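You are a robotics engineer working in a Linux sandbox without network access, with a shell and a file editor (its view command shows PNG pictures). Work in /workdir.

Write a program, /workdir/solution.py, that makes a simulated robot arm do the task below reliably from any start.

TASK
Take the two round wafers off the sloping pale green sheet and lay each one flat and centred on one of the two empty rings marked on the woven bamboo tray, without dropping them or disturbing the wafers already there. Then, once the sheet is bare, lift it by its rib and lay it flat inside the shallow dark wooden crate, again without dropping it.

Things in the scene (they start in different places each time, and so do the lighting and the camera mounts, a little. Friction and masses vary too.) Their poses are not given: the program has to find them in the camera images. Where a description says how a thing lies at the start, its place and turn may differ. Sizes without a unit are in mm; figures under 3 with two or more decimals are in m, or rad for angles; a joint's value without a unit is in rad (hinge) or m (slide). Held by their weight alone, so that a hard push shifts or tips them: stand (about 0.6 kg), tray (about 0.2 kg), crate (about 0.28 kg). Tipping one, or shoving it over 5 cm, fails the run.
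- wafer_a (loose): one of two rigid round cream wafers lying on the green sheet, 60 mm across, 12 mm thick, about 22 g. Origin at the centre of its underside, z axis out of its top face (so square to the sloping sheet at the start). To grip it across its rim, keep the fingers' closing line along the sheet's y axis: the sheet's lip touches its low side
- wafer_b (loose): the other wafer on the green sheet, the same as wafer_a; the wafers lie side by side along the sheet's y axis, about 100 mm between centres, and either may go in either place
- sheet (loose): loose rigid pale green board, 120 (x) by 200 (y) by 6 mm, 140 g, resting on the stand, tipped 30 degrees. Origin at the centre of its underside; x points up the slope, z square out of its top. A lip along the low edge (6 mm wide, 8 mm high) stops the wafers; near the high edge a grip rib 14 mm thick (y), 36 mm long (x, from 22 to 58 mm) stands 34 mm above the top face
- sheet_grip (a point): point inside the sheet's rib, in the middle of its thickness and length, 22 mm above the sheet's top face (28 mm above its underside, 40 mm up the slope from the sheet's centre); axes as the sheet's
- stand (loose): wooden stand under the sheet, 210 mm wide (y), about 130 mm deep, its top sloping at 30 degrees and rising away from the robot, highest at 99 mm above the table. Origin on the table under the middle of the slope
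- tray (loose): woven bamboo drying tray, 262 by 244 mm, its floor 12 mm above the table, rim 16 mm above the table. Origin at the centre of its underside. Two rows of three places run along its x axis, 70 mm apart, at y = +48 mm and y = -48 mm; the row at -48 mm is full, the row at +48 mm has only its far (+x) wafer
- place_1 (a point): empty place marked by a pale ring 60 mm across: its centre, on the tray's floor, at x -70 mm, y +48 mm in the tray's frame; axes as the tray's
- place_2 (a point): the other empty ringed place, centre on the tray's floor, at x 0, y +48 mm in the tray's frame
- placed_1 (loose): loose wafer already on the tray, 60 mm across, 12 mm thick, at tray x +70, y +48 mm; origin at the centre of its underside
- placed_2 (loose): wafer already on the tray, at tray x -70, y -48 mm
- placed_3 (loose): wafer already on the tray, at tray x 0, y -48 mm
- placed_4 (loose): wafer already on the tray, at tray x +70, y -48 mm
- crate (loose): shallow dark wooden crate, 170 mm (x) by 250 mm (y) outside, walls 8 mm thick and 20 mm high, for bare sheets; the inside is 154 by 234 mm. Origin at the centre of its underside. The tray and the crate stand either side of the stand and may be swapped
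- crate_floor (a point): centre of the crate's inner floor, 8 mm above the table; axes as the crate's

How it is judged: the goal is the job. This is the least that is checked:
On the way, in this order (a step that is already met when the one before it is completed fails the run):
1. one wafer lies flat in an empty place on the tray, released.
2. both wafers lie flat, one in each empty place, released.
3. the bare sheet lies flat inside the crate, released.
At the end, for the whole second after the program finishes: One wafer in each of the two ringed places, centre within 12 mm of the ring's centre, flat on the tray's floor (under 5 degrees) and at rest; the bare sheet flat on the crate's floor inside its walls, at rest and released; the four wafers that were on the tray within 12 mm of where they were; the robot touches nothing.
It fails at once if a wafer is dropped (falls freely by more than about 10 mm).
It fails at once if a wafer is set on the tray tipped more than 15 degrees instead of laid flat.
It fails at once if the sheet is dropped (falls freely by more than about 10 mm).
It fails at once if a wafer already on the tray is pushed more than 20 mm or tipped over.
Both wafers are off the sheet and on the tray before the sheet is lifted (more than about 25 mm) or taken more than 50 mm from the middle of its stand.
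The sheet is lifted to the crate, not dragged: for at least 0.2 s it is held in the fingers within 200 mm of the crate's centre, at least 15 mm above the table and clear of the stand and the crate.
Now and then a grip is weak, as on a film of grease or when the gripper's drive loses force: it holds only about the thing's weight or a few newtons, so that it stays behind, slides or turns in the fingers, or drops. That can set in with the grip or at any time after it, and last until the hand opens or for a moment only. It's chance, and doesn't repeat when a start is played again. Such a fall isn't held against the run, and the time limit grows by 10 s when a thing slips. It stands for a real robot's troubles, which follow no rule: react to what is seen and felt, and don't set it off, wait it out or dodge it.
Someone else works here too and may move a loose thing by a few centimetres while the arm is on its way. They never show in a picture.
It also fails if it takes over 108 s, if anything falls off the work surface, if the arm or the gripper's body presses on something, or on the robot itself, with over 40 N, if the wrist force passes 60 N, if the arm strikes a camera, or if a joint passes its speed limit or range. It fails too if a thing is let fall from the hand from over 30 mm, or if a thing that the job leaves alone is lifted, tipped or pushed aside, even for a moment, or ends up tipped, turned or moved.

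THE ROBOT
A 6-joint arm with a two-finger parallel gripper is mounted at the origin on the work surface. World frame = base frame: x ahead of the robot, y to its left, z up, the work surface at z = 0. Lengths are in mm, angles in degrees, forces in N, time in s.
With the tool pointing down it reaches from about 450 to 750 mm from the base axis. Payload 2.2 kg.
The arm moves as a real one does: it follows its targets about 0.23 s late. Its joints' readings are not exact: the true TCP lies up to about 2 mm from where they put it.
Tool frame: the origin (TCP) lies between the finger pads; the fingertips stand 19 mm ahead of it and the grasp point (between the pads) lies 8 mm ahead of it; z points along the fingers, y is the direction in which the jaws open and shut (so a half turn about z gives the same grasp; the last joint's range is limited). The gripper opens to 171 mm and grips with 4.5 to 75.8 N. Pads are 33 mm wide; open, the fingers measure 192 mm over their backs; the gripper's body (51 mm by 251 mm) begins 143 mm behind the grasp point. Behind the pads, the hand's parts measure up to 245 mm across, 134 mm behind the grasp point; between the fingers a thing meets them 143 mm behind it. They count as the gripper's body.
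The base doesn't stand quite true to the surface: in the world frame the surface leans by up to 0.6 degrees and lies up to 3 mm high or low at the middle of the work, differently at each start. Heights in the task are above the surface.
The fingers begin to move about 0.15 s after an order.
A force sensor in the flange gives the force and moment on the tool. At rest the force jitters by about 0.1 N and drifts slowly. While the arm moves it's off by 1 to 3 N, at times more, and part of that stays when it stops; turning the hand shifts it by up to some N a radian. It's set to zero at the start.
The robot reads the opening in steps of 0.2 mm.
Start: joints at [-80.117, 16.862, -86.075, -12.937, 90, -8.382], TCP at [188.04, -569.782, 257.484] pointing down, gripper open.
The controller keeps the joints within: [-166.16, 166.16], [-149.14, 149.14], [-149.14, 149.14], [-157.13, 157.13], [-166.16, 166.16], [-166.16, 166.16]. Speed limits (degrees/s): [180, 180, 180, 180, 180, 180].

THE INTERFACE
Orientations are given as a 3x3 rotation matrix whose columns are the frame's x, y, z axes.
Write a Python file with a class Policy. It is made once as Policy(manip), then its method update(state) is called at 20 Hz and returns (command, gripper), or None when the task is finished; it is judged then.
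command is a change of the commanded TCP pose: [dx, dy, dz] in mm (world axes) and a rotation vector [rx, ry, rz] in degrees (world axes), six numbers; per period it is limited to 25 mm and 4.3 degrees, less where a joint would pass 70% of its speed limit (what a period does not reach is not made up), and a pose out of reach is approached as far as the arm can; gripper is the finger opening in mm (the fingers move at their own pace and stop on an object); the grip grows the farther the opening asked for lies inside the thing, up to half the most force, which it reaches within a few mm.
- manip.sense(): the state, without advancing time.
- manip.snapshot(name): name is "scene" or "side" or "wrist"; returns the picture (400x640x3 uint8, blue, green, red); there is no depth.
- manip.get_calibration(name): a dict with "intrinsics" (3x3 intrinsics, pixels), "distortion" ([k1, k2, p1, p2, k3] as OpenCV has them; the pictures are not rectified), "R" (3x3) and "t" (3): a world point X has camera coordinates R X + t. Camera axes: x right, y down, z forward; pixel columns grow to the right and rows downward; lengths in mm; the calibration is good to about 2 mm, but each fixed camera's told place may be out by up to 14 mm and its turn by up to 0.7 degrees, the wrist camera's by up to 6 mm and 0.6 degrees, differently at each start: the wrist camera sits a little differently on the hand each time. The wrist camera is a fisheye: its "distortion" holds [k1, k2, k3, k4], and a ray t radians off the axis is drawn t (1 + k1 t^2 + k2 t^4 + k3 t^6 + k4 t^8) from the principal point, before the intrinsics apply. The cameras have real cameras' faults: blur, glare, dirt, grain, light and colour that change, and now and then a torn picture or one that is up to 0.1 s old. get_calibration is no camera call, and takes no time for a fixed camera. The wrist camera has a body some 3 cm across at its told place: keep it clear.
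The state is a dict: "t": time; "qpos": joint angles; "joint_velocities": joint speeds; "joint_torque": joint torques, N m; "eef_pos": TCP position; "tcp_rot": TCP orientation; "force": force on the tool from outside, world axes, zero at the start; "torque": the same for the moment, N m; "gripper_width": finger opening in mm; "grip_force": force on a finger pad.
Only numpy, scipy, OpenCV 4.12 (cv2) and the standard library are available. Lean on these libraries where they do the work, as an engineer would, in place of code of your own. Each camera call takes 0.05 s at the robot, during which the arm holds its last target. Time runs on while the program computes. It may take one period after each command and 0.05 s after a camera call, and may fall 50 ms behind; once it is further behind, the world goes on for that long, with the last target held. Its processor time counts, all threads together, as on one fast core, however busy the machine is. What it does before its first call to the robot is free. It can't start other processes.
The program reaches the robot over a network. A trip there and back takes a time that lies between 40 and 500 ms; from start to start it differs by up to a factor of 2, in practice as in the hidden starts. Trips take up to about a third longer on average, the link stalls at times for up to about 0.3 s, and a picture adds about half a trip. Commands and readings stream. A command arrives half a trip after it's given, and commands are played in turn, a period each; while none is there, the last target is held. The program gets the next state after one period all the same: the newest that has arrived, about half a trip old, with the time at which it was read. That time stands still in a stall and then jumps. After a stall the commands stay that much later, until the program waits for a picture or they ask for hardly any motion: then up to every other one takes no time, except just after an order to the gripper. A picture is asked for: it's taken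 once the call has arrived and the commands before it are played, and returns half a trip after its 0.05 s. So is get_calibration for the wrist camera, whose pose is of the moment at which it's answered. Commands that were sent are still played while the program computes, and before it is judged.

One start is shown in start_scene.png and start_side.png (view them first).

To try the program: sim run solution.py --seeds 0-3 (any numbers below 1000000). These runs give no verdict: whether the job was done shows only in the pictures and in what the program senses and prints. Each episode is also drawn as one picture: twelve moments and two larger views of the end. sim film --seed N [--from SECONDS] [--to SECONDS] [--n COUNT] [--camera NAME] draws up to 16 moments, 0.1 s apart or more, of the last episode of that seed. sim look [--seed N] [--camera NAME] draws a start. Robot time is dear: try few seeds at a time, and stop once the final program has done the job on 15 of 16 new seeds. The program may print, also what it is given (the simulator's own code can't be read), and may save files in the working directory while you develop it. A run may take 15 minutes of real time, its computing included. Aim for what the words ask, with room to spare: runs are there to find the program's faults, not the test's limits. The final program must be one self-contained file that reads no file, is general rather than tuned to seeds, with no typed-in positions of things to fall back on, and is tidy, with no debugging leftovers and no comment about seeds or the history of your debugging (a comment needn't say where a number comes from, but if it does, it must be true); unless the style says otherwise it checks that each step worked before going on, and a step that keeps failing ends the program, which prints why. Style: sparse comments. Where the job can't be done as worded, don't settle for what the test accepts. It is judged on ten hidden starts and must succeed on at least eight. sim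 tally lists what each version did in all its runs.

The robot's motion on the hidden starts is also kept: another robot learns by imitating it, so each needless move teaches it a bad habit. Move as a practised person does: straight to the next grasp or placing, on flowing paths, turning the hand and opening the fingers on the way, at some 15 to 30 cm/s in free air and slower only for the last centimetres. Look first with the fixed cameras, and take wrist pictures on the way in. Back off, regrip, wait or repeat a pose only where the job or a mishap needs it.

View /workdir/start_scene.png

View /workdir/start_side.png

```bash
cd /workdir; ls -la; sim --help; sim run --help; sim look --help; sim film --help; nproc; python3 -c "import cv2,scipy,numpy;print(cv2.__version__,scipy.__version__,numpy.__version__)"
```

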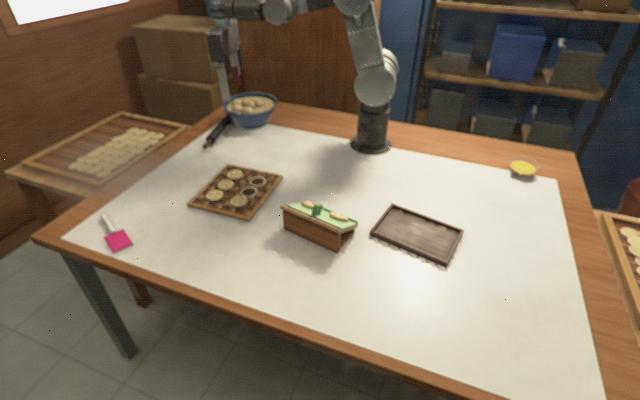

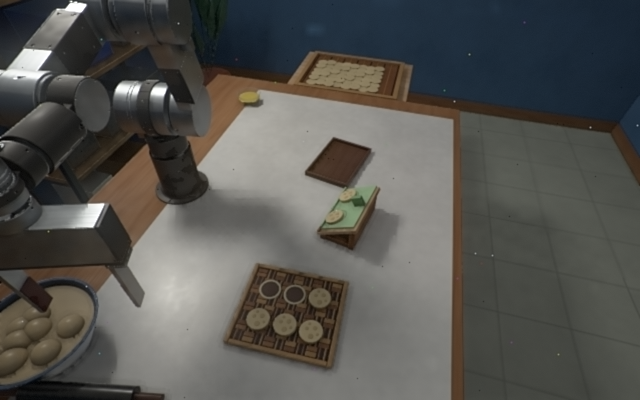

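```text
total 684
drwxr-xr-x  3 agent agent   4096 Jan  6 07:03 .
drwxr-xr-x 23 root  root    4096 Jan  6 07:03 ..
drwxr-xr-x  2 agent agent   4096 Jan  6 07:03 pics
-rw-r--r--  1 agent agent 413265 Jan  1  1970 start_scene.png
-rw-r--r--  1 agent agent 273090 Jan  1  1970 start_side.png
usage: sim [-h] {run,look,film,tally} ...

positional arguments:
  {run,look,film,tally}

options:
  -h, --help            show this help message and exit
usage: sim run [-h] [--seeds SEEDS] [--film] program

positional arguments:
  program

options:
  -h, --help     show this help message and exit
  --seeds SEEDS
  --film
usage: sim look [-h] [--seed SEED] [--camera CAMERA]

options:
  -h, --help       show this help message and exit
  --seed SEED
  --camera CAMERA
usage: sim film [-h] [--seed SEED] [--from START] [--to STOP] [--n N]
                [--camera CAMERA]

options:
  -h, --help       show this help message and exit
  --seed SEED
  --from START
  --to STOP
  --n N
  --camera CAMERA
4
4.12.0 1.16.1 2.3.5
```

```bash
cd /workdir; for s in 0 1 2 3 4 5; do sim look --seed $s; done; sim look --seed 0 --camera wrist; ls pics; sim tally
```

```text
picture: /workdir/pics/look_1.png
picture: /workdir/pics/look_2.png
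picture: /workdir/pics/look_3.png
picture: /workdir/pics/look_4.png
picture: /workdir/pics/look_5.png
picture: /workdir/pics/look_6.png
picture: /workdir/pics/look_7.png
look_1.png
look_2.png
look_3.png
look_4.png
look_5.png
look_6.png
look_7.png
no runs yet
```

```bash
cd /workdir; python3 -c "
import cv2,numpy as np
im=[cv2.imread(f'pics/look_{i}.png') for i in range(1,8)]
print([i.shape for i in im])
"
```

View /workdir/pics/look_1.png

View /workdir/pics/look_7.png

```text
[(400, 640, 3), (400, 640, 3), (400, 640, 3), (400, 640, 3), (400, 640, 3), (400, 640, 3), (400, 640, 3)]
```

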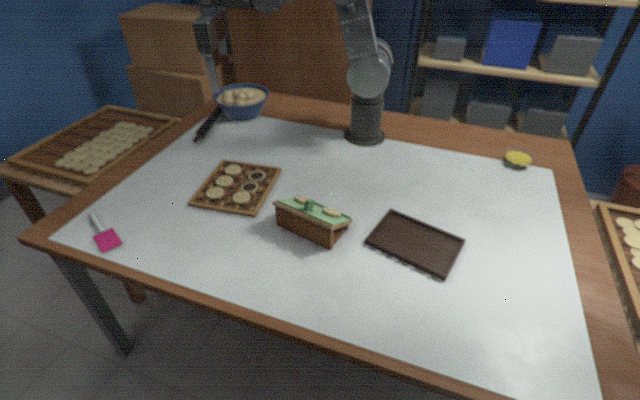

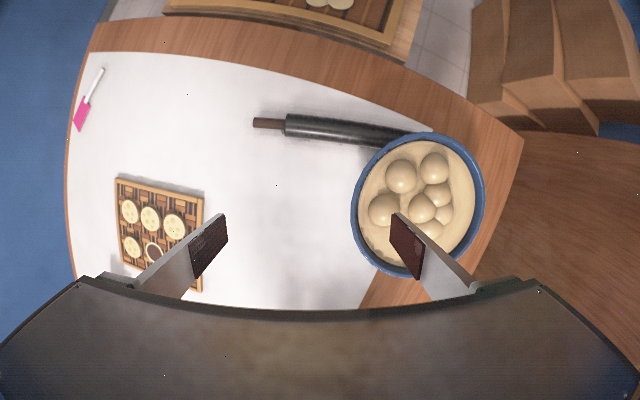

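```bash
cd /workdir; mkdir -p dev data; cat > dev/probe0.py <<'E'
import numpy as np, pickle, time, os
class Policy:
    def __init__(s, m):
        s.m=m; d={}
        st=m.sense(); d['state']=st; print(st)
        for n in ('scene','side','wrist'):
            d[n]=m.snapshot(n); print(n, m.sense()['t']); d[n+'_cal']=m.get_calibration(n); print(n, m.sense()['t'], d[n+'_cal'])
        k=0
        while os.path.exists(f'data/p0_{k}.pkl'): k+=1
        pickle.dump(d,open(f'data/p0_{time.time():.3f}.pkl','wb'))
    def update(s, st):
        return None
E
sim run dev/probe0.py --seeds 0-1; ls data pics
for s in 0 1 2 3 4 5; do sim look --seed $s --camera side; done
```

```text
seed 0: ran (2.22 s)
  peaks (forces smoothed over 0.04 s; joint_speed as a share of its limit): {'wrist_N': 0.12, 'joint_speed': 0.0}
  printed:
    {'t': 0.0, 'qpos': array([-80.12068437,  16.86406304, -86.6569502 , -12.62150216,
            90.00250309,  -8.38378506]), 'joint_velocities': array([-0.10057283, -0.02050644, -0.06120754, -0.0730577 , -0.16388874,
           -0.0113329 ]), 'joint_torque': array([-1.01623753e-01, -4.58311312e+01,  2.79496821e+01, -6.29217252e+00,
           -2.57516549e-02,  5.40434999e-03]), 'eef_pos': array([ 187.09064807, -564.50048906,  251.17978432]), 'tcp_rot': array([[ 0.31336005, -0.94963069, -0.00265046],
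           [-0.94950749, -0.31336258,  0.01547349],
           [-0.01552465, -0.00233215, -0.99987677]]), 'force': array([0., 0., 0.]), 'torque': array([-5.74161962e-05, -8.07864224e-04,  4.88685471e-04]), 'grip_force': 0.0, 'gripper_width': 171.38400000000001}
    scene 0.1667
    scene 0.1667 {'intrinsics': array([[366.73,   0.  , 320.78],
           [  0.  , 366.79, 191.74],
           [  0.  ,   0.  ,   1.  ]]), 'distortion': array([-3.283e-02,  3.659e-02, -2.300e-04,  3.000e-05, -1.260e-02]), 'R': array([[-0.34010336,  0.94020206,  0.0187025 ],
           [ 0.58106161,  0.22574399, -0.78192522],
           [-0.73938969, -0.25506809, -0.62309161]]), 't': array([ 180.45115289, -228.12303968, 1612.97354826])}
    side 0.4333
    side 0.4333 {'intrinsics': array([[366.47777778,   0.        , 319.5       ],
           [  0.        , 366.47777778, 199.5       ],
           [  0.        ,   0.        ,   1.        ]]), 'distortion': array([-0.05,  0.06,  0.  ,  0.  ,  0.  ]), 'R': array([[ 0.97668931,  0.21463807,  0.00291296],
           [ 0.14849897, -0.66580647, -0.73119751],
           [-0.15500335,  0.71458536, -0.6821596 ]]), 't': array([-518.59344523,  -25.22321933, 1296.19316041])}
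    wrist 0.6667
    wrist 0.8583 {'intrinsics': array([[247.98 ,   0.   , 318.444],
           [  0.   , 248.108, 199.408],
           [  0.   ,   0.   ,   1.   ]]), 'distortion': array([-0.02317,  0.00144, -0.00121, -0.00016]), 'R': array([[-0.94959842, -0.31345947, -0.00244981],
           [-0.30432224,  0.91998751,  0.24700395],
           [-0.07517194,  0.23530009, -0.96901138]]), 't': array([-11.49351401, 544.018181  , 621.83451074])}
seed 1: ran (2.19 s)
  peaks (forces smoothed over 0.04 s; joint_speed as a share of its limit): {'wrist_N': 0.34, 'joint_speed': 0.0}
  printed:
    {'t': 0.0, 'qpos': array([-80.12473908,  17.30877082, -86.65233655, -12.61763915,
            89.99923776,  -8.38199352]), 'joint_velocities': array([-0.20991998,  0.29749297, -0.40345872,  0.22550362, -0.03131953,
            0.06690579]), 'joint_torque': array([ 4.12351798e-01, -4.31666624e+01,  2.76458740e+01, -6.33791908e+00,
            2.62241590e-02,  1.24575807e-02]), 'eef_pos': array([ 186.94196548, -563.98833547,  246.64153157]), 'tcp_rot': array([[ 0.3132374 , -0.94966629, -0.00403415],
           [-0.9493915 , -0.31324488,  0.02309613],
           [-0.02319729, -0.00340459, -0.99972511]]), 'force': array([0., 0., 0.]), 'torque': array([0.00936361, 0.00624204, 0.00352831]), 'grip_force': 0.0, 'gripper_width': 171.38400000000001}
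    scene 0.175
    scene 0.175 {'intrinsics': array([[366.73,   0.  , 320.78],
           [  0.  , 366.79, 191.74],
           [  0.  ,   0.  ,   1.  ]]), 'distortion': array([-3.283e-02,  3.659e-02, -2.300e-04,  3.000e-05, -1.260e-02]), 'R': array([[-0.31438274,  0.94921468,  0.01244912],
           [ 0.57196096,  0.19986907, -0.79555831],
           [-0.75764382, -0.24298939, -0.60574912]]), 't': array([ 165.29696044, -246.93757065, 1591.52412879])}
    side 0.45
    side 0.45 {'intrinsics': array([[366.47777778,   0.        , 319.5       ],
           [  0.        , 366.47777778, 199.5       ],
           [  0.        ,   0.        ,   1.        ]]), 'distortion': array([-0.05,  0.06,  0.  ,  0.  ,  0.  ]), 'R': array([[ 0.98180604,  0.18714834, -0.03213104],
           [ 0.10799647, -0.68952153, -0.71616815],
           [-0.15618472,  0.69966818, -0.69718776]]), 't': array([-524.54498824,   -5.43996696, 1296.78504067])}
    wrist 0.6667
    wrist 0.8333 {'intrinsics': array([[247.98 ,   0.   , 318.444],
           [  0.   , 248.108, 199.408],
           [  0.   ,   0.   ,   1.   ]]), 'distortion': array([-0.02317,  0.00144, -0.00121, -0.00016]), 'R': array([[-0.94962891, -0.31335695, -0.00351648],
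           [-0.30389689,  0.91810511,  0.25442031],
           [-0.07649587,  0.24267353, -0.96708735]]), 't': array([-11.1633271 , 541.66244351, 621.240501  ])}
2 run
data:
p0_1799219095.348.pkl
p0_1799219096.599.pkl

pics:
look_1.png
look_2.png
look_3.png
look_4.png
look_5.png
look_6.png
look_7.png
picture: /workdir/pics/look_8.png
picture: /workdir/pics/look_9.png
picture: /workdir/pics/look_10.png
picture: /workdir/pics/look_11.png
picture: /workdir/pics/look_12.png
picture: /workdir/pics/look_13.png
```

```bash
cd /workdir; python3 -c "
import cv2,numpy as np
im=[cv2.imread(f'pics/look_{i}.png') for i in range(1,7)]
cv2.imwrite('dev/a.png',np.vstack([np.hstack(im[i:i+2]) for i in (0,2,4)]))
im=[cv2.imread(f'pics/look_{i}.png') for i in range(8,14)]
cv2.imwrite('dev/b.png',np.vstack([np.hstack(im[i:i+2]) for i in (0,2,4)]))
"
```

View /workdir/dev/a.png

View /workdir/dev/b.png

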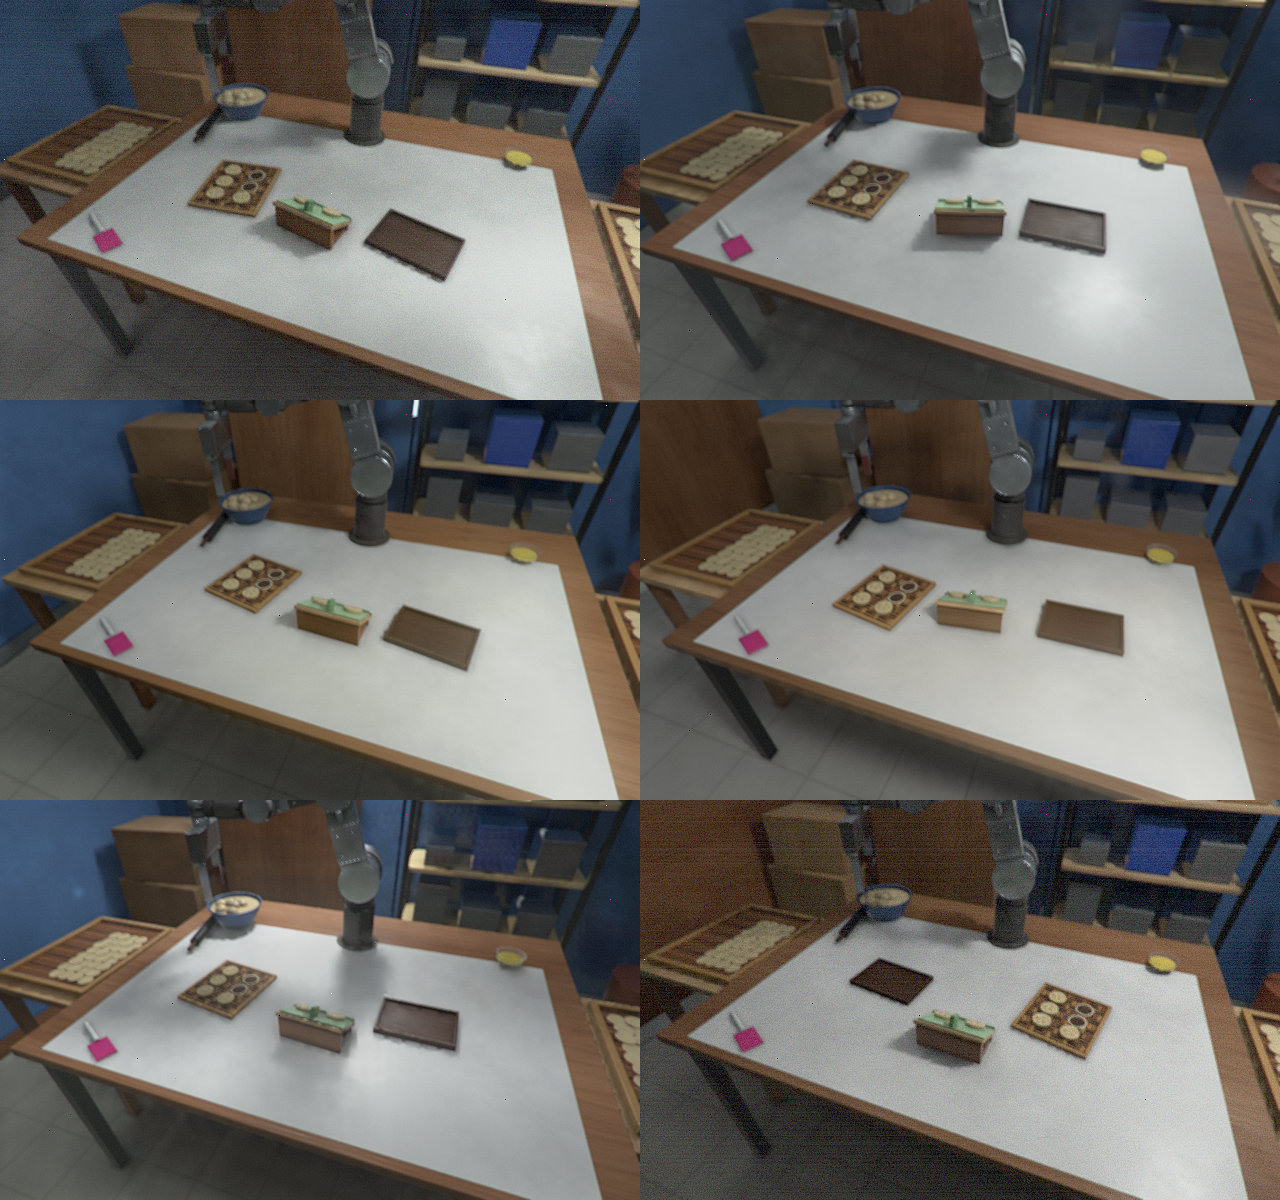

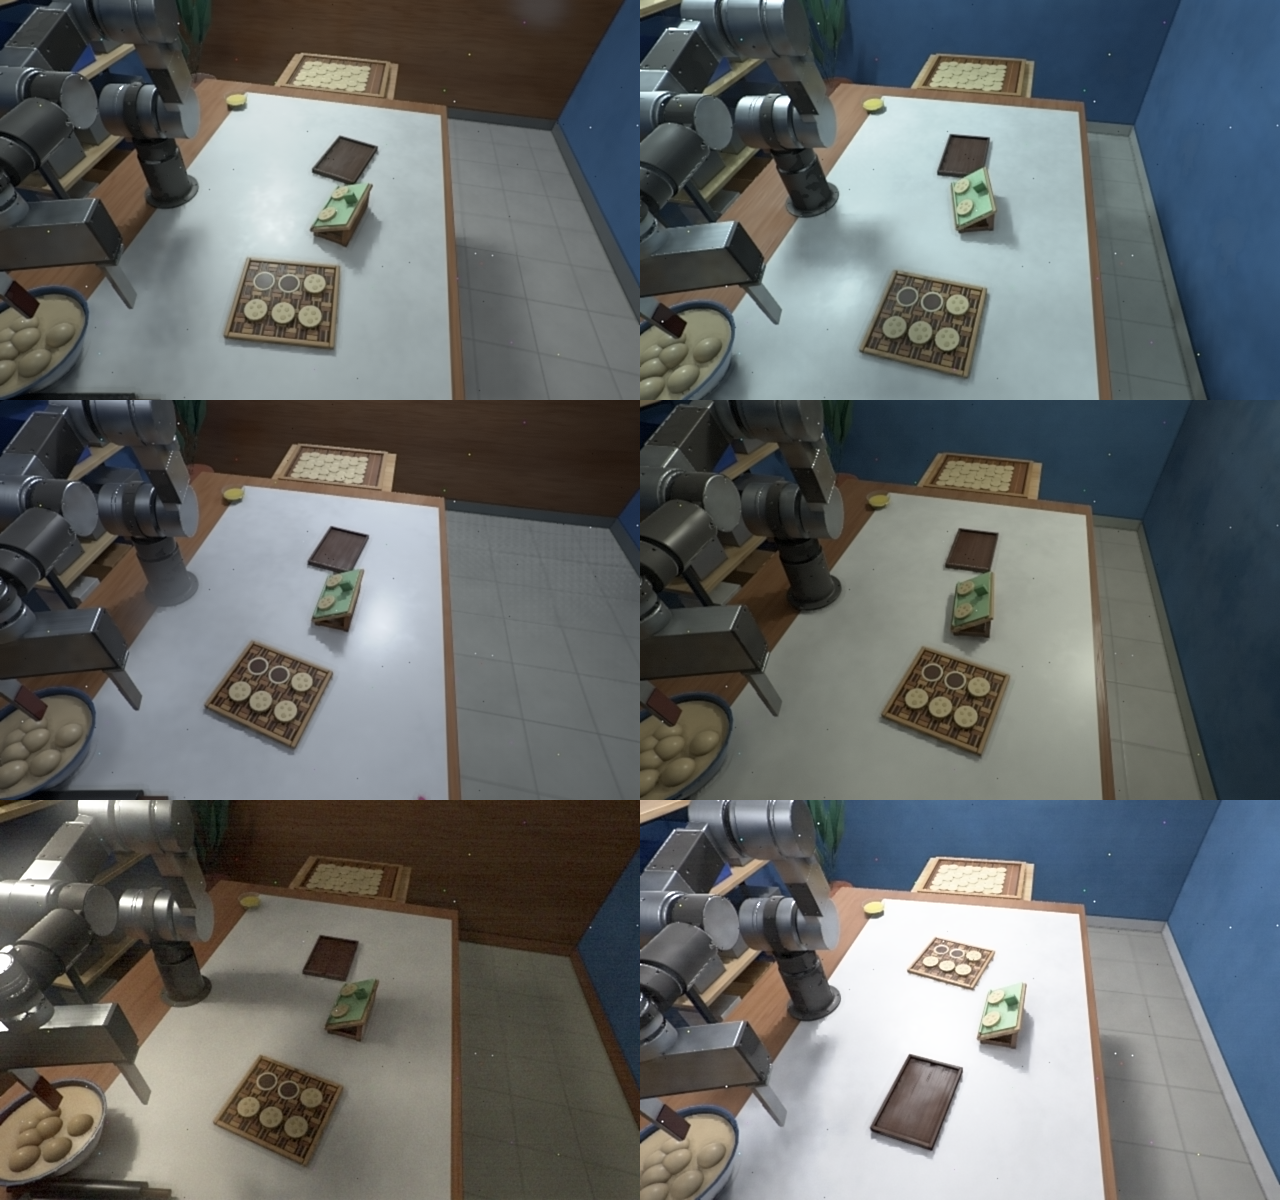

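```bash
cd /workdir; cat > dev/rect.py <<'E'
import pickle,glob,cv2,numpy as np
np.set_printoptions(precision=4,suppress=True)
rows=[]
for f in sorted(glob.glob('data/p0_*')):
    d=pickle.load(open(f,'rb')); st=d['state']; c=d['wrist_cal']
    C=-c['R'].T@c['t']; print(st['tcp_rot'].T@(C-st['eef_pos']), st['tcp_rot'].T@c['R'].T)
    for n in('scene','side'):
        c=d[n+'_cal']; print(n,-c['R'].T@c['t'])
        Y,X=np.meshgrid(np.arange(-600,600,1.),np.arange(300,850,1.))
        P=np.stack([X,Y,0*X+12],-1).reshape(-1,3)
        uv=cv2.projectPoints(P,cv2.Rodrigues(c['R'])[0],c['t'],c['intrinsics'],c['distortion'])[0].reshape(*X.shape,2).astype('f4')
        rows.append(cv2.remap(d[n],uv,None,cv2.INTER_CUBIC))
cv2.imwrite('dev/a.png',cv2.resize(np.vstack([np.hstack(rows[:2]),np.hstack(rows[2:])]),None,fx=.8,fy=.8))
cv2.imwrite('dev/b.png',cv2.resize(d['wrist'],None,fx=2.5,fy=2.5,interpolation=cv2.INTER_CUBIC))
E
python3 dev/rect.py
```

View /workdir/dev/a.png

View /workdir/dev/b.png

```text
[  82.6835   12.8386 -218.3226] [[ 0.0001 -0.9727 -0.2319]
 [ 1.      0.0001 -0.0001]
 [ 0.0001 -0.2319  0.9727]]
scene [1386.5416  293.2549  823.2802]
side [ 711.1646 -831.7245  867.2781]
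[  82.6917   12.8403 -218.3251] [[ 0.0001 -0.9727 -0.2319]
 [ 1.      0.0001 -0.0001]
 [ 0.0001 -0.2319  0.9727]]
scene [1399.0136  279.1764  765.5533]
side [ 718.1269 -812.9025  883.3526]
```

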